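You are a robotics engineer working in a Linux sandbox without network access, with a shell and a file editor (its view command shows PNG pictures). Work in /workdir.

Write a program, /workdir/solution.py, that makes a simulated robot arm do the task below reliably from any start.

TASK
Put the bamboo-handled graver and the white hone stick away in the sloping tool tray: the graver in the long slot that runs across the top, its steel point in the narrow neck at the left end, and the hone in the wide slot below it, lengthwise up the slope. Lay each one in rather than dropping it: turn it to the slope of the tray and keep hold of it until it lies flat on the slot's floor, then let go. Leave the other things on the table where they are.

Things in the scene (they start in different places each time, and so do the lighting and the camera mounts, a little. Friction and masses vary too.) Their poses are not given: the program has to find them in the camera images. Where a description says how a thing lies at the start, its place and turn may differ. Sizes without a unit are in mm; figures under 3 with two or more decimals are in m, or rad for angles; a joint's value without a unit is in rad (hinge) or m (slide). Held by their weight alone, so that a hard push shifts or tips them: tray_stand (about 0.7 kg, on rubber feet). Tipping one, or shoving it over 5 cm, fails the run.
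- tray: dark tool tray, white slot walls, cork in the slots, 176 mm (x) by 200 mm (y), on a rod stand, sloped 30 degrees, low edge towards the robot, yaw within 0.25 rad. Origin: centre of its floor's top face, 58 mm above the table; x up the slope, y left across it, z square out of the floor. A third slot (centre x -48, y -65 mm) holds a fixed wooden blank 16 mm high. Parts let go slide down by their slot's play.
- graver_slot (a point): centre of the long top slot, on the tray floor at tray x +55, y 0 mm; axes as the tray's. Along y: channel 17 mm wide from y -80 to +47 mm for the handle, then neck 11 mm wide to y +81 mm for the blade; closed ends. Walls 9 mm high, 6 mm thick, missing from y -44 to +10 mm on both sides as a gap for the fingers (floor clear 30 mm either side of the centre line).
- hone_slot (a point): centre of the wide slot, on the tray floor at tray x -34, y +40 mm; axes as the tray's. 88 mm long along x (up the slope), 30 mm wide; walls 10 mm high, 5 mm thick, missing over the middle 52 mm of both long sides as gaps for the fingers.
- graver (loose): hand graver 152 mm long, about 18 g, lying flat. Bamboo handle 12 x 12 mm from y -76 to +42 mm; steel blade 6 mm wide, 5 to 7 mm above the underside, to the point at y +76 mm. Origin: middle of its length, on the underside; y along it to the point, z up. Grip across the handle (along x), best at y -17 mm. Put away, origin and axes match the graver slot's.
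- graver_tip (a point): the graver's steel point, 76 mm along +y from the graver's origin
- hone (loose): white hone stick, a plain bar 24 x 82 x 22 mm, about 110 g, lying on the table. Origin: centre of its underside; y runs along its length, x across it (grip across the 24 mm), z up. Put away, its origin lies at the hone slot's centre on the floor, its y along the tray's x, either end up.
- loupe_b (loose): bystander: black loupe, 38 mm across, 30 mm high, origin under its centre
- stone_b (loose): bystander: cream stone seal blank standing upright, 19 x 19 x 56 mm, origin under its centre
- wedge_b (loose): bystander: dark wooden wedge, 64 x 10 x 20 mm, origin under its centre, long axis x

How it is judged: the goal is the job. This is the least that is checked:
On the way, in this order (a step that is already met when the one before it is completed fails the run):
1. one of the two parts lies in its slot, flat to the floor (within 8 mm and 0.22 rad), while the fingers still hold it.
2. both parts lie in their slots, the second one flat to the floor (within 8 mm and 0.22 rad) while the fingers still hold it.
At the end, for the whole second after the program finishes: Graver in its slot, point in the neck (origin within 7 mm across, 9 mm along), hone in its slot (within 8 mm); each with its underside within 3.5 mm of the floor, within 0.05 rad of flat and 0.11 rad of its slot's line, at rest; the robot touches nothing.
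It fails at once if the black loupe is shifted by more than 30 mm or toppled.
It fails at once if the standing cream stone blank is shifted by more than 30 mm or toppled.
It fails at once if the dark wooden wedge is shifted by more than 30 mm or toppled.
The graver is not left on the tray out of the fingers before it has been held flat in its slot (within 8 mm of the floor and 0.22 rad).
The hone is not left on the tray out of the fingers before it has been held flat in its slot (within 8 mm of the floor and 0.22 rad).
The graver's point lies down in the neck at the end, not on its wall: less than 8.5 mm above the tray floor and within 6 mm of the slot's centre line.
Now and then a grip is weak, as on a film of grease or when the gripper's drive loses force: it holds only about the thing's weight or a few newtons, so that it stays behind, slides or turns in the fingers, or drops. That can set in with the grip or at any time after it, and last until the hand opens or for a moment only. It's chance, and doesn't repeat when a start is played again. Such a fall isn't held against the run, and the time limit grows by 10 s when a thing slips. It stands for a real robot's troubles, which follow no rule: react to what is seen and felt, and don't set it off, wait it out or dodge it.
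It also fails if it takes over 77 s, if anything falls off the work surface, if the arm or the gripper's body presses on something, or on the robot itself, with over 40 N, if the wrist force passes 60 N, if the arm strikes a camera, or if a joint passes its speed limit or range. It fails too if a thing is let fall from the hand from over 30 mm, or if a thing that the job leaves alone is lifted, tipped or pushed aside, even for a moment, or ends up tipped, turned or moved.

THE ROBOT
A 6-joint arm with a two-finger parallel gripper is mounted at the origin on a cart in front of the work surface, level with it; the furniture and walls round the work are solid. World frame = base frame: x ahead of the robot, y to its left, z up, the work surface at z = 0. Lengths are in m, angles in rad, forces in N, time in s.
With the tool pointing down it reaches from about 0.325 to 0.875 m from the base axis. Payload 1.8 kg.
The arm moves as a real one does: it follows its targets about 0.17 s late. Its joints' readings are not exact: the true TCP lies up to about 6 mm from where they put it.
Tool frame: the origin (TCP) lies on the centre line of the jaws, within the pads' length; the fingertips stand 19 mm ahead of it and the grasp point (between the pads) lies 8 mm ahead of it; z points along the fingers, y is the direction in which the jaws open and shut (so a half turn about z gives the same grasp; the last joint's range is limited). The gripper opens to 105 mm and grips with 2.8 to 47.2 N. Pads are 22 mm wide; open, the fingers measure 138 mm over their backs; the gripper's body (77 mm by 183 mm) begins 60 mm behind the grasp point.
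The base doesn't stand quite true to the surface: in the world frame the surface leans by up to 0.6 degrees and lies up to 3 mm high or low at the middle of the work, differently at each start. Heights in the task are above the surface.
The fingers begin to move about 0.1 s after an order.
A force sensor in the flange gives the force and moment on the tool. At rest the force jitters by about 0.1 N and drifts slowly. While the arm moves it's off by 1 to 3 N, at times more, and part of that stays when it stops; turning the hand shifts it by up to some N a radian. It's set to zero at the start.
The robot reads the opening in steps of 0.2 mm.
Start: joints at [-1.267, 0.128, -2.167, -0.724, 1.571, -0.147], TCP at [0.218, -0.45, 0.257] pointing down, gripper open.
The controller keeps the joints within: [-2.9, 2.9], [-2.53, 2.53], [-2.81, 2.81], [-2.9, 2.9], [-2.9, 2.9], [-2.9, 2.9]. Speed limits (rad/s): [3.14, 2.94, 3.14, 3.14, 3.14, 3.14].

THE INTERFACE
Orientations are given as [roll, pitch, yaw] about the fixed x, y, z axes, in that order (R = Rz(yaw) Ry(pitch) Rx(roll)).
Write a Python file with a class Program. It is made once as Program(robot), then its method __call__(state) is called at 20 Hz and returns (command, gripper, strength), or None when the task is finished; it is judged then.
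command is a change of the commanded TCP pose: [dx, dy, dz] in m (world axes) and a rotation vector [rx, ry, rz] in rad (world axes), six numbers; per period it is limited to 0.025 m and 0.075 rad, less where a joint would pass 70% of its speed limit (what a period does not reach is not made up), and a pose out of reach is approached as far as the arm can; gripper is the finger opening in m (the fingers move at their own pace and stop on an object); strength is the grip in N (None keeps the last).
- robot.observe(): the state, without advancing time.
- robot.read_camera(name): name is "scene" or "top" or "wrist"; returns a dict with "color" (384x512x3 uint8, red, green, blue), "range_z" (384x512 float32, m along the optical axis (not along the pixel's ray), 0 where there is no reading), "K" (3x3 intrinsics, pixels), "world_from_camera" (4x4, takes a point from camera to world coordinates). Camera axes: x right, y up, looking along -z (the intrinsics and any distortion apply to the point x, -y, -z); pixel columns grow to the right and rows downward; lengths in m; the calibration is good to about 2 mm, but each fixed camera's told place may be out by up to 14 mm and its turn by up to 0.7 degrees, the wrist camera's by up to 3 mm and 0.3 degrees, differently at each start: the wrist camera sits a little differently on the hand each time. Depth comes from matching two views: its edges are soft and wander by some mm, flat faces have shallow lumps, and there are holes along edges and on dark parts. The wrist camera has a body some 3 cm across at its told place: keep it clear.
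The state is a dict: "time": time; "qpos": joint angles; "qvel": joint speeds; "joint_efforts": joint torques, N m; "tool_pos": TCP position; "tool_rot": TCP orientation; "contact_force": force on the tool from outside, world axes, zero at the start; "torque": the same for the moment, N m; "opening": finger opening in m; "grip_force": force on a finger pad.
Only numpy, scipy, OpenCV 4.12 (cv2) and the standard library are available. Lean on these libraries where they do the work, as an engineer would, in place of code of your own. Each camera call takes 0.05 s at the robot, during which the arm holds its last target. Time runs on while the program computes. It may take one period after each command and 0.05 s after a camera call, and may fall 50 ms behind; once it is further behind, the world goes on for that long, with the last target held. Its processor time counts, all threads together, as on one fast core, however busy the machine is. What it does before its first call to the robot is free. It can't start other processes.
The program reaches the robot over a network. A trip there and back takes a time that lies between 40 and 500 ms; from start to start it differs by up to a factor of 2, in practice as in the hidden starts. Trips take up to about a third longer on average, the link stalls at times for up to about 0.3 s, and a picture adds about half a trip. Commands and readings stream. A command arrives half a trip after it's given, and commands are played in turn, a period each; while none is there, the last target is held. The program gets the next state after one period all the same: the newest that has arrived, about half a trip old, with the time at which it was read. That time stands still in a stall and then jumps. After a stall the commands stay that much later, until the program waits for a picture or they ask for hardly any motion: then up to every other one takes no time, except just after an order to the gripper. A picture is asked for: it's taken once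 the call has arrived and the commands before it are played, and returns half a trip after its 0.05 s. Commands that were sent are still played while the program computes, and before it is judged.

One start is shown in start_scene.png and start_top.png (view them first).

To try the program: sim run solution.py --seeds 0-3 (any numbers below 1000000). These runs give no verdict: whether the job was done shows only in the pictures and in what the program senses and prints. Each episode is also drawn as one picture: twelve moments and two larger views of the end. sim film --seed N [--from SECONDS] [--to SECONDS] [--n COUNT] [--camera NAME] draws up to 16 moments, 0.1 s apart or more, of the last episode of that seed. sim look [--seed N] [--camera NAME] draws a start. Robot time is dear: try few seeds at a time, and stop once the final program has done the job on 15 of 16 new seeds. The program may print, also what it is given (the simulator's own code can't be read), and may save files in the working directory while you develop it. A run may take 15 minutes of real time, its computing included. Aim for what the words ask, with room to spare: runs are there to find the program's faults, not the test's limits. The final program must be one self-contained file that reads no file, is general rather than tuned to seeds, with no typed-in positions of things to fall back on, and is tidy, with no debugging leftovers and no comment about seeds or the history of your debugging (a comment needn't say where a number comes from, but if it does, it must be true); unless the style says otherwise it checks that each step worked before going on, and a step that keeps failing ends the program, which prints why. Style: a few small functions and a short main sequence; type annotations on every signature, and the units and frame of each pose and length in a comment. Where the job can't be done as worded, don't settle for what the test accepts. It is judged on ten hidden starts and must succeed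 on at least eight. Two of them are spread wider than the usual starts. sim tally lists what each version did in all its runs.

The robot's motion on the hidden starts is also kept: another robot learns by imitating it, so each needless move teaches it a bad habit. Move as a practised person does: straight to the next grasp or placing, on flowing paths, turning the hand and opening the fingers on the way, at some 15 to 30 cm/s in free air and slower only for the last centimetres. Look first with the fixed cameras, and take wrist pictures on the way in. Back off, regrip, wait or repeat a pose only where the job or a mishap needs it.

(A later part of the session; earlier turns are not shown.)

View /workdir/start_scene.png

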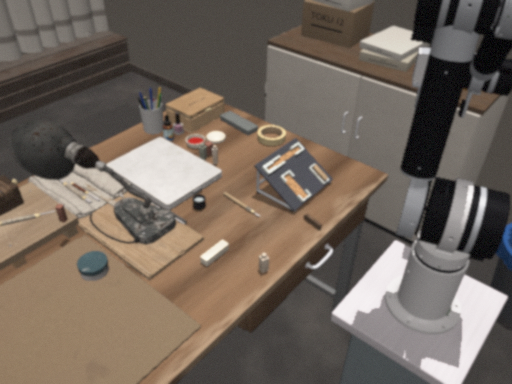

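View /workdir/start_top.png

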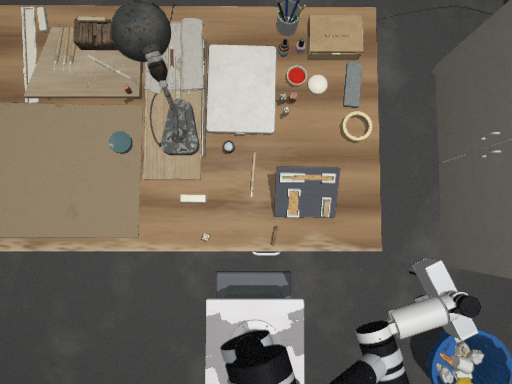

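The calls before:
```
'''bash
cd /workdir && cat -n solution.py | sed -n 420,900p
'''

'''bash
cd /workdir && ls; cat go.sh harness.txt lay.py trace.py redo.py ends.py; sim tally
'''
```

```text
   420	
   421	    fits = []
   422	    for yaw in np.linspace(-0.4, 0.4, 17):
   423	        frame = tray_at(middle, yaw)
   424	        shift, score = match(WALLS, on_plane(frame, eye, sights, WALL_HEIGHT), paleness, 0.003, 0.06, [0.0])
   425	        fits.append((score, tray_at((frame @ shift)[:3, 3], yaw)))
   426	    score, tray = max(fits, key=lambda fit: fit[0])
   427	    if score < 0.2:
   428	        raise Failure("the top camera does not show the tray")
   429	    return tray
   430	
   431	
   432	def steel_end(xy: Array, colour: Array) -> Array:
   433	    """Change of the graver's pose that points it at the greyer end of its samples (xy in its frame)."""
   434	    greyness = colour[:, 2] / (colour[:, 0] + 1)
   435	    strip = np.abs(xy[:, 1]) < 0.006
   436	    ahead, behind = (np.sort(greyness[strip & (np.abs(xy[:, 0] - x) < 0.04)])[-12:].mean() for x in (0.045, -0.045))
   437	    return pose(yaw=0 if ahead >= behind else np.pi)
   438	
   439	
   440	def floor_of(view: View, tray: Array) -> Array:
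   441	    """The tray's pose moved onto its floor as a wrist view shows it."""
   442	    inside = (np.abs(into(tray, view.points)[:, :2]) < TRAY_HALF - 0.01).all(axis=1)
   443	    return levelled(tray, view.points[inside], 0.025)
   444	
   445	
   446	def fit_tray(view: View, guess: Array) -> Array | None:
   447	    """The tray's pose from its floor and walls in a wrist view, or None if they are not there."""
   448	    frame = floor_of(view, guess)
   449	    local = into(frame, view.points)
   450	    keep = (np.abs(local[:, 2] - 0.008) < 0.011) & (np.abs(local[:, :2]) < TRAY_HALF + 0.03).all(axis=1)
   451	    shift, score = match(WALLS, local[keep, :2], np.clip(local[keep, 2] / WALL_HEIGHT, 0, 1),
   452	                         0.002, 0.035, np.linspace(-0.09, 0.09, 7))
   453	    if score < 0.2:
   454	        return None
   455	    return refine(WALLS, frame @ shift, view.eye, view.points[keep], WALL_HEIGHT)
   456	
   457	
   458	def relief(view: View, table: Array, tray: Array) -> tuple[Array, Array, Array]:
   459	    """For each point: its height over the table or tray floor, whether over the tray, whether a wall."""
   460	    local = into(tray, view.points)
   461	    over_tray = (np.abs(local[:, :2]) < TRAY_HALF + 0.003).all(axis=1) & (local[:, 2] > -0.006)
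   462	    height = np.where(over_tray, local[:, 2], into(table, view.points)[:, 2])
   463	    fixed = np.where((local[:, 0] < 0) & (local[:, 1] < 0), BLANK_HEIGHT, WALL_HEIGHT)
   464	    wall = over_tray & (WALLS.sample(WALLS.distance, local[:, :2]) < 0.002) & (height < fixed + 0.003)
   465	    return height, over_tray, wall
   466	
   467	
   468	def find_part(view: View, part: Part, tray: Array, guess: Array | None) -> Array | None:
   469	    """Pose of a part lying on the table or the tray, near the guess or anywhere in a wrist view."""
   470	    table = levelled(np.eye(4), view.points, 0.012)
   471	    height, over_tray, wall = relief(view, table, tray)
   472	    evidence = np.clip(height / part.top, 0, 1) * (~wall & (height < part.top + 0.022))
   473	    if guess is None:
   474	        centre, reach, angles = pose(*view.hand[:2, 3]), 0.25, np.arange(0, np.pi, np.pi / 30)
   475	    else:
   476	        centre, reach, angles = pose(*guess[:2, 3], yaw=heading(guess)), 0.06, np.linspace(-0.2, 0.2, 7)
   477	    shift, score = match(part.outline, into(centre, view.points)[:, :2], evidence, 0.0025, reach, angles)
   478	    if score < part.least_score:
   479	        return None
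   480	
   481	    flat = centre @ shift
   482	    x, y, _ = into(flat, view.points).T
   483	    on_top = (np.abs(y) < part.width / 2) & (x > part.body[0]) & (x < part.body[1]) & (evidence > 0.75)
   484	    middle = view.points[on_top].mean(axis=0)
   485	    support = tray if over_tray[on_top].mean() > 0.7 else table
   486	    rough = support @ pose(*into(support, middle)[:2], yaw=heading(np.linalg.inv(support) @ flat))
   487	    around = view.points[~wall & (np.linalg.norm(view.points - middle, axis=1) < 0.11)]
   488	    return fit_part(part, rough @ pose(-sum(part.body) / 2), view.eye, around)
   489	
   490	
   491	def fit_part(part: Part, rough: Array, eye: Array, points: Array) -> Array:
   492	    """The part's pose fitted to the points round its rough pose, with the graver the right way round."""
   493	    def fitted(start: Array) -> Array:
   494	        return settle_on(refine(part.outline, start, eye, points, part.top), part, points, part.width / 4)
   495	
   496	    frame = fitted(settle_on(rough, part, points, part.width / 2))
   497	    turned = frame @ pose(sum(part.body), yaw=np.pi)
   498	    if not part.reversible and blade_share(into(turned, points)) > blade_share(into(frame, points)):
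   499	        return fitted(turned)
   500	    return frame
   501	
   502	
   503	def blade_share(points: Array) -> float:
   504	    """Share of the points (graver frame) where its blade should be that have the blade's height."""
   505	    x, y, z = points.T
   506	    heights = z[(x > 0.055) & (x < 0.072) & (np.abs(y) < 0.003) & (z > -0.015)]
   507	    return (np.sum((heights > 0.0035) & (heights < 0.009)) + 1) / (len(heights) + 4)
   508	
   509	
   510	def settle_on(frame: Array, part: Part, points: Array, half_width: float) -> Array:
   511	    """The part's pose raised and pitched so that its top passes through the points along it."""
   512	    x, y, z = into(frame, points).T
   513	    strip = ((np.abs(y) < half_width) & (x > part.body[0] + 0.005) & (x < part.body[1] - 0.005)
   514	             & (z > 0.6 * part.top) & (z < part.top + 0.03))
   515	    line = top_line(x[strip], z[strip])
   516	    if line is None:
   517	        raise Mishap("too little of it is in view")
   518	    slope, height = line
   519	    return frame @ pose(z=height, pitch=-np.arctan(slope)) @ pose(z=-part.top)
   520	
   521	
   522	def find_held(view: View, part: Part, expected: Array) -> Array | None:
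   523	    """Pose of the held part in the hand frame. The jaws leave it free only to slide and pitch."""
   524	    x, y, z = view.near.T
   525	    strip = (np.abs(y) < part.width / 4) & (x > FINGER_HALF_WIDTH + 0.003) & (z > -0.06)
   526	    sense = np.sign(expected[0, 0])  # +1 if the part's x runs towards the camera's side
   527	    end = part.body[int(sense > 0)]
   528	    along = strip & (x < out_of(expected, np.array([end, 0, part.top]))[0] - 0.005)
   529	    line = top_line(x[along], z[along])
   530	    if line is None:
   531	        return None
   532	    slope, depth = line
   533	    top = pose(z=depth, pitch=-np.arctan(slope)) @ pose(roll=np.pi)
   534	    x, _, z = into(top, view.near[strip]).T
   535	    seen_end = np.percentile(x[np.abs(z) < 0.3 * part.top], 99)
   536	    middle = top @ pose(seen_end, yaw=0 if sense > 0 else np.pi) @ pose(-end)
   537	    return middle @ pose(pitch=part.taper) @ pose(z=-part.top)
   538	
   539	
   540	def lies_in_slot(view: View, part: Part, tray: Array) -> bool:
   541	    """Whether the part's top runs along its slot at the height it has when it lies on the floor."""
   542	    slot = floor_of(view, tray) @ part.slot
   543	    lying = np.linalg.inv(slot) @ settle_on(slot, part, view.points, part.width / 2)
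   544	    return all(abs((lying @ pose(end))[2, 3]) < 0.0025 for end in part.body)
   545	
   546	
   547	# ---------------------------------------------------------------- grasp choice
   548	
   549	@dataclass
   550	class Grasp:
   551	    """A way to take hold of a part; lengths in m."""
   552	    hand: Array  # hand pose at the part, world
   553	    held: Array  # pose of the part, hand frame
   554	    opening: float  # of the fingers on the way down
   555	    room: float  # least gap between the hand and other things
   556	
   557	
   558	def room(hand: Array, opening: float, obstacles: Array) -> float:
   559	    """Least gap between the obstacle points and the fingers or body coming down to this pose."""
   560	    local = into(hand, obstacles)
   561	    local[:, :2] = np.abs(local[:, :2])
   562	    fingers = (FINGER_HALF_WIDTH, opening / 2 + FINGER_THICKNESS, FINGERTIP)
   563	    return float(min((local - box).max(axis=1).min(initial=np.inf) for box in (fingers, BODY)))
   564	
   565	
   566	def hover_over(hand: Array) -> Array:
   567	    """Hand pose to look from before going to this one: straight back, or upwards if that is out of reach."""
   568	    options = [backed(hand, back, 0.06 - back) for back in (0.06, 0.04, 0.025, 0.012)]
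   569	    return next((option for option in options if reachable(option)), options[-1])
   570	
   571	
   572	def can_lay(part: Part, held: Array, tray: Array) -> bool:
   573	    """Whether the part, held like this (hand frame), reaches its floor with the fingers in their gap."""
   574	    corners = into(held, np.array([[-FINGER_HALF_WIDTH, 0, FINGERTIP], [FINGER_HALF_WIDTH, 0, FINGERTIP]]))
   575	    laid = tray @ part.slot @ np.linalg.inv(held)
   576	    return bool(corners[:, 2].min() > 0.0005 and np.abs(corners[:, 0] - part.grip_x).max() < 0.023
   577	                and abs(held[2, 0]) < 0.45 and reachable(laid, hover_over(laid)))
   578	
   579	
   580	def grips(part: Part) -> list[tuple[float, float, float]]:
   581	    """Ways to hold a part, plainest first: the hand's lean, and part x and z of the fingertips."""
   582	    heights = sorted({part.tip_gap, max(part.tip_gap, part.top - 0.01)})
   583	    usual = product((0, 0.15, -0.15, 0.3, -0.3), part.grip_x + np.array([0, 0.008, -0.008]), heights)
   584	    anywhere = sorted(np.arange(part.body[0] + 0.012, part.body[1] - 0.012, 0.008), key=lambda x: abs(x - part.grip_x))
   585	    return [*usual, *product([0], anywhere, heights)]
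   586	
   587	
   588	def choose_grasp(part: Part, lying: Array, tray: Array, seen: Array, start: Array) -> Grasp:
   589	    """The plainest grasp that has room among the seen points and the tray, or else the roomiest.
   590	
   591	    Of the two ways round, it prefers the one that turns the hand least from start to the slot.
   592	    """
   593	    _, y, z = into(lying, seen).T
   594	    others = seen[(np.abs(y) > part.width / 2 + 0.006) | (z > part.top + 0.005)]
   595	    obstacles = np.vstack([others, out_of(tray, FLOOR_POINTS), out_of(tray, WALL_POINTS)])
   596	    x, y, z = into(lying, obstacles).T
   597	    obstacles = obstacles[(z > 0.005) & (np.hypot(x, y) < 0.16)]
   598	
   599	    def poses(flip: float, lean: float, x: float, z: float) -> tuple[Array, Array]:
   600	        in_part = pose(x, 0, z + FINGER_HALF_WIDTH * abs(np.sin(lean)), np.pi, lean, flip) @ pose(z=-FINGERTIP)
   601	        return lying @ in_part, np.linalg.inv(pose(yaw=flip if part.reversible else 0) @ in_part)
   602	
   603	    def turning(flip: float) -> float:
   604	        hand, held = poses(flip, 0, part.grip_x, part.tip_gap)
   605	        yaws = [to_polar(stop)[3] for stop in (start, hand, tray @ part.slot @ np.linalg.inv(held))]
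   606	        return float(np.abs(np.diff(yaws)) @ (0.6, 1))
   607	
   608	    grasps = []
   609	    for grip, flip, spare in product(grips(part), sorted((0, np.pi), key=turning), (0.02, 0.011)):
   610	        hand, held = poses(flip, *grip)
   611	        off_centre = abs(grip[1] - part.grip_x) > 0.012
   612	        if reachable(hand) and (off_centre or can_lay(part, held, tray)):
   613	            grasps.append(Grasp(hand, held, part.width + spare, room(hand, part.width + spare, obstacles)))
   614	            if grasps[-1].room > 0.005:
   615	                break
   616	    if not grasps:
   617	        raise Failure(f"the {part.name} is out of reach")
   618	    return max(grasps, key=lambda grasp: grasp.room)
   619	
   620	
   621	# ---------------------------------------------------------------- robot
   622	
   623	class Arm:
   624	    """Streams poses and gripper orders, and takes wrist views."""
   625	
   626	    def __init__(self, robot: Any) -> None:
   627	        self.robot = robot
   628	        self.state: State = robot.observe()
   629	        self.target = self.hand()  # the hand pose wanted
   630	        self.sent = pose(z=START_SAG) @ self.target  # the hand pose commanded, with the friction lead
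   631	        self.angles, self.direction, self.lead = joints(self.target[None])[0], np.zeros(6), np.zeros(6)
   632	        self.opening, self.strength = self.state["opening"], FIRM_GRIP
   633	        picture = robot.read_camera("wrist")
   634	        self.told_mount = np.linalg.inv(self.target) @ picture["world_from_camera"]  # hand frame
   635	        self.mount = pose(*mount_error(picture, self.told_mount, self.opening)) @ self.told_mount
   636	
   637	    def hand(self) -> Array:
   638	        """The hand pose as last read."""
   639	        return pose(*self.state["tool_pos"], *self.state["tool_rot"])
   640	
   641	    def holds(self, part: Part) -> bool:
   642	        """Whether the fingers are closed on something as wide as the part."""
   643	        return abs(self.state["opening"] - part.width) < 0.004
   644	
   645	    def look(self) -> View:
   646	        """Take a wrist picture."""
   647	        picture = self.robot.read_camera("wrist")
   648	        hand = picture["world_from_camera"] @ np.linalg.inv(self.told_mount)
   649	        points = out_of(self.mount, unproject(picture, cv2.medianBlur(picture["range_z"], 3), 2))
   650	        near = points[..., 2] < FINGERTIP + 0.029
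   651	        beyond = np.isfinite(points[..., 2]) & ~cv2.dilate(np.uint8(near), np.ones((7, 7))).astype(bool)
   652	        return View((hand @ self.mount)[:3, 3], out_of(hand, points[beyond]), hand, points[near])
   653	
   654	    def step(self, hand: Array) -> Command:
   655	        """The command that makes this hand pose the target."""
   656	        angles = joints(hand[None])[0]
   657	        direction = np.clip(self.direction + (angles - self.angles) / 0.0007, -1, 1)
   658	        self.lead = self.lead * np.exp(-PERIOD / LEAD_TIME) + FRICTION_LEAD * (direction - self.direction) / 2
   659	        self.target, self.angles, self.direction = hand, angles, direction
   660	        before, self.sent = self.sent, forward(np.clip(angles + self.lead, -JOINT_RANGE, JOINT_RANGE))
   661	        turn = Rotation.from_matrix(self.sent[:3, :3] @ before[:3, :3].T).as_rotvec()
   662	        return np.r_[self.sent[:3, 3] - before[:3, 3], turn], self.opening, self.strength
   663	
   664	    def move(self, *legs: tuple[Array, float], watch: Callable[[], None] = lambda: None) -> Steps:
   665	        """Pass through the legs' (hand pose, m/s); watch is called every period and may raise."""
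   666	        for hand in trajectory(self.target, legs):
   667	            yield self.step(hand)
   668	            watch()
   669	
   670	    def wait(self, done: Callable[[], bool], timeout: float) -> Steps:
   671	        """Hold still until done; returns whether that came in time."""
   672	        deadline = self.state["time"] + timeout
   673	        while not done():
   674	            if self.state["time"] > deadline:
   675	                return False
   676	            yield self.step(self.target)
   677	        return True
   678	
   679	    def arrive(self, tolerance: float, timeout: float = 1.0) -> Steps:
   680	        """Hold still until the hand has caught up with its target."""
   681	        return (yield from self.wait(
   682	            lambda: np.linalg.norm(self.state["tool_pos"] - self.target[:3, 3]) < tolerance, timeout))
   683	
   684	    def back_off(self) -> Steps:
   685	        """Take back at once whatever advance along the fingers the hand has not made yet."""
   686	        ahead = into(self.hand(), self.target[:3, 3])
   687	        if np.hypot(*ahead[:2]) < 0.015 and ahead[2] > 0:
   688	            steps = int(ahead[2] / 0.008) + 1
   689	            for _ in range(steps):
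   690	                yield self.step(backed(self.target, (ahead[2] + 0.002) / steps))
   691	
   692	    def release(self, part: Part, opening: float) -> Steps:
   693	        """Open the fingers, and wait until they are off the part."""
   694	        self.opening = opening
   695	        if not (yield from self.wait(lambda: self.state["opening"] > part.width + 0.004, 2.0)):
   696	            raise Failure("the fingers do not open")
   697	
   698	
   699	# ---------------------------------------------------------------- the job
   700	
   701	class Job:
   702	    """What is known of the scene, and the steps of putting a part away."""
   703	
   704	    def __init__(self, robot: Any) -> None:
   705	        self.tray, self.lying = survey(robot.read_camera("top"))  # poses of the tray and the parts
   706	        self.arm = Arm(robot)
   707	        self.surveyed_only = True  # the top camera's offset is still in these poses
   708	        self.held: Array | None = None  # pose of the part in the fingers, hand frame
   709	        self.first_grasp: dict[Part, Grasp] = {}  # where each part was picked off the table
   710	
   711	    def put_away(self, part: Part) -> Steps:
   712	        """Pick the part up and lay it in its slot, trying again after a mishap."""
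   713	        trouble = None
   714	        for _ in range(ATTEMPTS):
   715	            try:
   716	                if trouble:
   717	                    yield from self.recover(part, trouble)
   718	                if self.held is None:
   719	                    grasp = yield from self.approach(part)
   720	                    yield from self.pick(part, grasp)
   721	                    self.check_grasp(part)
   722	                yield from self.carry(part)
   723	                yield from self.lay_in(part)
   724	                yield from self.let_go(part)
   725	                return
   726	            except Mishap as mishap:
   727	                print(f"{part.name}: {mishap}")
   728	                trouble = mishap
   729	        raise Failure(f"the {part.name} was not put away in {ATTEMPTS} attempts")
   730	
   731	    def approach(self, part: Part) -> Steps:
   732	        """Come over the part and measure it; returns the grasp."""
   733	        arm, guess = self.arm, self.lying[part]
   734	        grasp = choose_grasp(part, guess, self.tray, np.empty((0, 3)), arm.target)
   735	        arm.opening = LOOK_OPENING
   736	        yield from arm.move((raised(hover_over(grasp.hand), TRAVEL_HEIGHT), FAST))
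   737	        view = arm.look()
   738	        lying = find_part(view, part, self.tray, guess)
   739	        if lying is None:
   740	            raise Mishap("it is not where it was expected")
   741	        if self.surveyed_only:
   742	            offset = pose(*(lying[:2, 3] - guess[:2, 3]))
   743	            self.tray, self.surveyed_only = offset @ self.tray, False
   744	            self.lying = {other: offset @ place for other, place in self.lying.items()}
   745	        self.lying[part] = lying
   746	        grasp = choose_grasp(part, lying, self.tray, view.points, arm.target)
   747	        if grasp.room < -0.002:
   748	            raise Mishap("there is no room for the fingers")
   749	        self.first_grasp.setdefault(part, grasp)
   750	        return grasp
   751	
   752	    def pick(self, part: Part, grasp: Grasp) -> Steps:
   753	        """Come down on the part and close the fingers on it."""
   754	        arm = self.arm
   755	        arm.opening, arm.strength = grasp.opening, FIRM_GRIP
   756	        free = arm.state["contact_force"]
   757	
   758	        def watch() -> None:
   759	            if np.linalg.norm(arm.state["contact_force"] - free) > 12:
   760	                raise Mishap("the hand met something on the way down")
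   761	
   762	        pace = 1.0 if min(grasp.room, (grasp.opening - part.width) / 2) > 0.008 else 0.5
   763	        yield from arm.move((backed(grasp.hand, 0.06), DESCENT), (backed(grasp.hand, 0.01), pace * NEAR),
   764	                            (grasp.hand, 1.5 * SLOW), watch=watch)
   765	        yield from arm.arrive(0.008)
   766	        for _ in range(2):
   767	            arm.opening = 0.0
   768	            if (yield from arm.wait(lambda: arm.holds(part) and arm.state["grip_force"] > FIRM_GRIP / 2, 0.9)):
   769	                self.held = grasp.held
   770	                return
   771	            yield from arm.release(part, grasp.opening)
   772	        raise Mishap("the fingers got no firm hold")
   773	
   774	    def check_grasp(self, part: Part) -> None:
   775	        """A part gripped off centre, or whose ends were told apart only on the tray, goes by the table."""
   776	        lying = self.lying[part]
   777	        in_slot = np.linalg.inv(self.tray @ part.slot) @ lying
   778	        on_table = lying[2, 3] < 0.012
   779	        at_slot = np.linalg.norm(in_slot[:3, 3]) < 0.012 and abs(heading(in_slot)) < 0.2
   780	        if not ((part.reversible or on_table or at_slot) and can_lay(part, self.held, self.tray)):
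   781	            raise Regrip("it cannot be laid in from this grasp")
   782	
   783	    def check_hold(self, part: Part) -> None:
   784	        """The fingers must still be on the part."""
   785	        if not self.arm.holds(part):
   786	            raise Mishap("it slipped out of the fingers")
   787	
   788	    def carry(self, part: Part) -> Steps:
   789	        """Bring the part over its slot, and measure the slot and how the part sits in the fingers."""
   790	        arm = self.arm
   791	        arm.strength = FIRM_GRIP
   792	        hover = hover_over(self.tray @ part.slot @ np.linalg.inv(self.held))
   793	        legs = [(backed(arm.target, 0.02), NEAR)]
   794	        if np.linalg.norm(hover[:3, 3] - arm.target[:3, 3]) > 0.075:
   795	            legs.append((raised(legs[0][0], TRAVEL_HEIGHT), FAST))
   796	        yield from arm.move(*legs, (hover, FAST), watch=lambda: self.check_hold(part))
   797	        view = arm.look()
   798	        held, tray = find_held(view, part, self.held), fit_tray(view, self.tray)
   799	        if tray is None:
   800	            raise Mishap("its slot is not in view")
   801	        self.tray = tray
   802	        if held is None or not can_lay(part, held, tray):
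   803	            raise Regrip("it has moved too far in the fingers")
   804	        self.held = held
   805	
   806	    def lay_in(self, part: Part) -> Steps:
   807	        """Lower the part squarely into its slot until the floor is felt; heights are tray z of the part.
   808	
   809	        A weak grip passes on too little force to feel, so the hand goes at most 2 mm past the
   810	        floor as seen; the picture after letting go then shows whether the part lies on it.
   811	        """
   812	        arm, slot = self.arm, self.tray @ part.slot
   813	        free: list[Array] = [arm.state["contact_force"]]  # world forces read while the part is in the air
   814	
   815	        def above(height: float) -> Array:
   816	            return slot @ pose(z=height) @ np.linalg.inv(self.held)
   817	
   818	        def height(hand: Array) -> float:
   819	            return into(slot, (hand @ self.held)[:3, 3])[2]
   820	
   821	        def push() -> float:  # N, out of the floor
   822	            return (arm.state["contact_force"] - np.median(free[-6:], axis=0)) @ slot[:3, 2]
   823	
   824	        def watch() -> None:
   825	            self.check_hold(part)
   826	            if height(arm.target) < 0.010:
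   827	                arm.strength = SOFT_GRIP
   828	            if height(arm.hand()) > 0.012:
   829	                free.append(arm.state["contact_force"])
   830	            elif height(arm.hand()) > 0.004 and push() > 4:
   831	                raise Mishap("it caught on a wall")
   832	
   833	        def down() -> bool:
   834	            watch()
   835	            return height(arm.hand()) < 0.0025 and push() > 1.5
   836	
   837	        yield from arm.move((above(0.036), NEAR), (above(0.018), 2 * SLOW), (above(-0.0006), SLOW), watch=watch)
   838	        if not (yield from arm.wait(down, 0.7)):
   839	            yield from arm.move((above(-0.002), SLOW), watch=watch)
   840	            yield from arm.wait(down, 0.6)
   841	
   842	    def let_go(self, part: Part) -> Steps:
   843	        """Open, draw back and check that the part lies in its slot."""
   844	        arm = self.arm
   845	        self.held, self.lying[part] = None, self.tray @ part.slot
   846	        yield from arm.release(part, LOOK_OPENING)
   847	        yield from arm.move((backed(arm.target, 0.012), NEAR), (raised(hover_over(arm.target), TRAVEL_HEIGHT), FAST))
   848	        if not lies_in_slot(arm.look(), part, self.tray):
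   849	            raise Mishap("it does not lie flat in its slot")
   850	
   851	    def recover(self, part: Part, mishap: Mishap) -> Steps:
   852	        """After a mishap: keep a usable hold; otherwise free the hand and find the part again."""
   853	        yield from self.arm.back_off()
   854	        if self.held is not None and self.arm.holds(part):
   855	            if not isinstance(mishap, Regrip):
   856	                return
   857	            yield from self.set_down(part)
   858	        self.held = None
   859	        yield from self.search(part)
   860	
   861	    def set_down(self, part: Part) -> Steps:
   862	        """Put the part back where it first lay; the table turns it flat in the soft grip."""
   863	        arm, first = self.arm, self.first_grasp[part]
   864	        down = first.hand @ first.held @ np.linalg.inv(self.held)
   865	        yield from arm.move((raised(backed(arm.target, 0.02), TRAVEL_HEIGHT + 0.02), FAST),
   866	                            (raised(down, TRAVEL_HEIGHT + 0.02), FAST), (backed(down, 0.06), NEAR))
   867	        arm.strength = SOFT_GRIP
   868	        yield from arm.move((down, 2 * SLOW))
   869	        yield from arm.arrive(0.003)
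   870	        yield from arm.release(part, part.width + 0.011)
   871	
   872	    def search(self, part: Part) -> Steps:
   873	        """Look for the part from above the hand, then over the tray and along the table to its left."""
   874	        arm = self.arm
   875	
   876	        def widen() -> None:
   877	            if arm.target[2, 3] > TRAVEL_HEIGHT:
   878	                arm.opening = LOOK_OPENING
   879	
   880	        spots = [pose(*arm.hand()[:2, 3], roll=np.pi, yaw=to_polar(arm.target)[3])]
   881	        spots += [pose(self.tray[0, 3] - 0.08, self.tray[1, 3] + left, roll=np.pi) for left in (0, 0.24, 0.48)]
   882	        legs = [(raised(backed(arm.target, 0.012), TRAVEL_HEIGHT), FAST)]
   883	        for spot in spots:
   884	            yield from arm.move(*legs, (raised(spot, SEARCH_HEIGHT), FAST), watch=widen)
   885	            view, legs = arm.look(), []
   886	            tray = fit_tray(view, self.tray)
   887	            self.tray = self.tray if tray is None else tray
   888	            lying = find_part(view, part, self.tray, None)
   889	            if lying is not None:
   890	                self.lying[part] = lying
   891	                return
   892	        raise Failure(f"the {part.name} is nowhere to be seen")
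   893	
   894	
   895	class Program:
   896	    """Runs the job, one command per period."""
   897	
   898	    def __init__(self, robot: Any) -> None:
   899	        self.robot = robot
   900	        self.job: Job | None = None
```

```text
data
dev.py
e.png
ends.py
f.png
fa.txt
fault.py
fk.txt
go.sh
harness.txt
lay.py
m.png
m2.png
o1.txt
o2.txt
o3.txt
o4.txt
out.txt
ov.py
p4.txt
pics
pics.py
probe.py
probe2.py
probe3.py
program.py
redo.py
solution.py
speed.py
start_scene.png
start_top.png
t_top.py
tmp.py
trace.py
u.py
v.py
cat solution.py harness.txt $2 > dev.py; sim run dev.py --seeds $1

# ---- development harness
from dataclasses import replace
import pickle as _pk, os as _os, time as _tm
np.set_printoptions(precision=1,suppress=True,linewidth=170)
_L={'pics':[],'log':[],'ev':[]}
def _six(T): return np.r_[T[:3,3]*1000,np.degrees(Rotation.from_matrix(T[:3,:3]).as_euler('xyz'))]
def _wrap(name):
    f=globals()[name]
    def g(*a,**k):
        t=_tm.process_time(); r=f(*a,**k); t=_tm.process_time()-t
        now=_L['log'][-1][0]['time'] if _L['log'] else 0
        _L['ev'].append((name,now,len(_L['pics'])-1,[getattr(x,'name',x) for x in a if isinstance(x,Part) or (isinstance(x,np.ndarray) and x.shape==(4,4)) or x is None],r if isinstance(r,np.ndarray) else None))
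        if name=='choose_grasp': d=f'{_six(r.held)} open {r.opening*1000:.0f} yaw {to_polar(r.hand)[3]:.2f} room {r.room*1000:.0f}' if len(a[3]) else None
        elif r is None: d='None'
        elif name=='find_held': d=f'in expected {_six(np.linalg.inv(a[2])@r)}'
        elif name=='fit_tray': d=f'{_six(r)} vs guess {_six(np.linalg.inv(a[1])@r)}'
        else: d=f'{a[1].name} {_six(r)} vs guess {None if a[3] is None else _six(np.linalg.inv(a[3])@r)}'
        if d: print(f'{now:5.1f} {name} {t*1000:.0f}ms {d}')
        return r
    globals()[name]=g
for _n in ('find_part','fit_tray','find_held','choose_grasp'): _wrap(_n)
_ls=lies_in_slot
def lies_in_slot(view,part,tray):
    slot = floor_of(view, tray) @ part.slot
    l = np.linalg.inv(slot) @ settle_on(slot, part, view.points, part.width / 2)
    print('      ends',np.array([(l@pose(e))[2,3]*1000 for e in part.body]))
    return _ls(view,part,tray)
def _mark(name):
    f=getattr(Job,name)
    def g(self,*a,**k):
        _L['phase']=name
        return (yield from f(self,*a,**k))
    setattr(Job,name,g)
for _n in ('approach','pick','carry','lay_in','let_go','set_down','search'): _mark(_n)
class _Rob:
    def __init__(s,r): s.r=r
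    def observe(s): return s.r.observe()
    def read_camera(s,n):
        c=s.r.read_camera(n); _L['pics'].append((n,c)); return c
_P=Program
def _fault(p,st,c): return c
class Program(_P):
    def __init__(s,robot): super().__init__(_Rob(robot))
    def __call__(s,st):
        try: c=super().__call__(st)
        except Exception:
            import traceback; print(traceback.format_exc()); c=None
        if s.job: _L['log'].append((st,s.job.arm.target.copy(),_L.get('phase'),s.job.arm.opening,s.job.arm.strength)); _L.setdefault('aux',[]).append((s.job.tray,s.job.held))
        if c is None:
            if s.job: _L['mount']=(s.job.arm.told_mount,s.job.arm.mount)
            n=f'data/r{int(_tm.time()*10)%10**7}_{_os.getpid()}.pkl'; _pk.dump(_L,open(n,'wb')); print(n)
            return None
        return _fault(s,st,c)
# per lay-in: part pose in the slot frame (by the readings) against height; per pick: side error on the way down
from u import *
import sys,itertools,solution as S
np.set_printoptions(precision=1,suppress=True)
for f in sys.argv[1:]:
  d=pickle.load(open(f,'rb'));L=d['log'];print(f)
  for ph,g in itertools.groupby(range(len(L)),lambda i:L[i][2]):
    g=list(g)
    if ph=='pick':
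        E=L[g[-1]][1];e=np.array([S.into(E,L[i][0]['tool_pos']) for i in g])*1000;m=e[:,2]>-45
        if m.any():print('  pick side',np.abs(e[m,:2]).max(0),'end',e[-1],'%.1fs'%(L[g[-1]][0]['time']-L[g[0]][0]['time']))
    if ph=='lay_in':
        tray,held=d['aux'][g[0]];part=S.GRAVER if L[g[0]][0]['opening']<.017 else S.HONE;sl=tray@part.slot
        g+=list(range(g[-1]+1,min(g[-1]+6,len(L))))
        P=np.array([np.linalg.inv(sl)@TT(L[i][0])@held for i in g]);p=P[:,:3,3]*1000;F=np.array([L[i][0]['contact_force']@sl[:3,:3] for i in g])
        F-=np.median(F[(p[:,2]>12)][-6:],0);m=p[:,2]<11
        print('  lay',part.name,'max side',np.abs(p[m,:2]).max(0) if m.any() else 0,'yaw %.2f'%np.degrees(np.abs(P[m,1,0]).max(initial=0)),'z/F',' '.join('%.1f/%.1f'%(a,b) for a,b in zip(p[m,2],F[m,2])))
from u import *
import sys
np.set_printoptions(precision=1,suppress=True)
d=pickle.load(open(sys.argv[1],'rb'));ph=sys.argv[2].split(',')
for i,(st,T,p,o,s) in enumerate(d['log']):
    if p in ph:
        j=i
        while j+1<len(d['log']) and d['log'][j+1][2]==p:j+=1
        E=d['log'][j][1];f=lambda x:E[:3,:3].T@x
        print('%.2f %s'%(st['time'],p),'cmd',f(T[:3,3]-E[:3,3])*1000,'act',f(st['tool_pos']-E[:3,3])*1000,'rot',np.degrees(R.from_matrix(E[:3,:3].T@TT(st)[:3,:3]).as_rotvec()),'F',f(st['contact_force']),'o %.1f g %.1f'%(st['opening']*1000,st['grip_force']),s)
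from ov import *
import time
np.set_printoptions(precision=1)
six=lambda T:np.r_[T[:3,3]*1000,np.degrees(R.from_matrix(T[:3,:3]).as_euler('xyz'))]
o=S.blade_share;cs=[]
def rf(*a):
    q=o(*a);cs.append(round(float(q),2));return q
S.blade_share=rf
om=S.match
def m(*a):
    q=om(*a);cs.append('s%.2f'%q[1]);return q
S.match=m
for f in sys.argv[1:]:
    d=pickle.load(open(f,'rb'));print(f)
    for name,t,k,a,r in d['ev']:
        if name=='choose_grasp' or r is None: continue
        v=view(d,k);cs.clear();t=time.process_time();part=S.GRAVER if isinstance(a[0],str) and a[0]=='graver' else S.HONE
        n=S.find_part(v,part,a[1],a[2]) if name=='find_part' else S.find_held(v,part,a[1]) if name=='find_held' else S.fit_tray(v,a[0])
        print('  ',name,six(np.linalg.inv(r)@n),*cs,'%.0fms'%((time.process_time()-t)*1e3))
import cv2,numpy as np,re
fs=re.findall(r'picture: (\S+)',open('out.txt').read());im=[]
for f in fs:
    A=cv2.imread(f);a=A[675:]
    z=lambda t:cv2.resize(t[60:200,70:260],(258,190),interpolation=cv2.INTER_CUBIC)
    b=np.hstack([a[:380,200:600],np.vstack([z(A[:225,:300]),z(A[450:675,900:])])]);cv2.putText(b,f.split('_')[-1],(5,375),0,.8,(0,255,255),2);im.append(b)
k=3
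im+=[im[0]*0]*(-len(im)%k)
cv2.imwrite('e.png',np.vstack([np.hstack(im[i:i+k]) for i in range(0,len(im),k)]))
versions 1-3: 14 runs
version 4, dev.py: 2 runs, on seeds 1,3; peak wrist force 12 N, highest fall 0 mm, largest shift of a thing to be left alone 0 mm
version 5, dev.py: 2 runs, on seeds 2-3; peak wrist force 1 N, highest fall 0 mm, largest shift of a thing to be left alone 0 mm
version 6, dev.py: 2 runs, on seeds 1,3; peak wrist force 11 N, highest fall 0 mm, largest shift of a thing to be left alone 0 mm
version 7, dev.py: 4 runs, on seeds 4,7,11,23; peak wrist force 13 N, highest fall 0 mm, largest shift of a thing to be left alone 0 mm
version 8, dev.py: 1 runs, on seeds 0; peak wrist force 13 N, highest fall 78 mm, largest shift of a thing to be left alone 0 mm
version 9, dev.py: 1 runs, on seeds 2; peak wrist force 32 N, highest fall 32 mm, largest shift of a thing to be left alone 0 mm
version 10, dev.py: 1 runs, on seeds 5; peak wrist force 13 N, highest fall 0 mm, largest shift of a thing to be left alone 0 mm
version 11, dev.py: 1 runs, on seeds 6; peak wrist force 11 N, highest fall 0 mm, largest shift of a thing to be left alone 0 mm
version 12, dev.py: 1 runs, on seeds 2; peak wrist force 12 N, highest fall 32 mm, largest shift of a thing to be left alone 0 mm
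version 13, dev.py: 1 runs, on seeds 8; peak wrist force 12 N, highest fall 36 mm, largest shift of a thing to be left alone 0 mm
version 14, solution.py as it stands: 6 runs, on seeds 1000-1005; peak wrist force 12 N, highest fall 0 mm, largest shift of a thing to be left alone 0 mm
version 15, dev.py: 2 runs, on seeds 1001-1002; peak wrist force 12 N, highest fall 0 mm, largest shift of a thing to be left alone 0 mm
```

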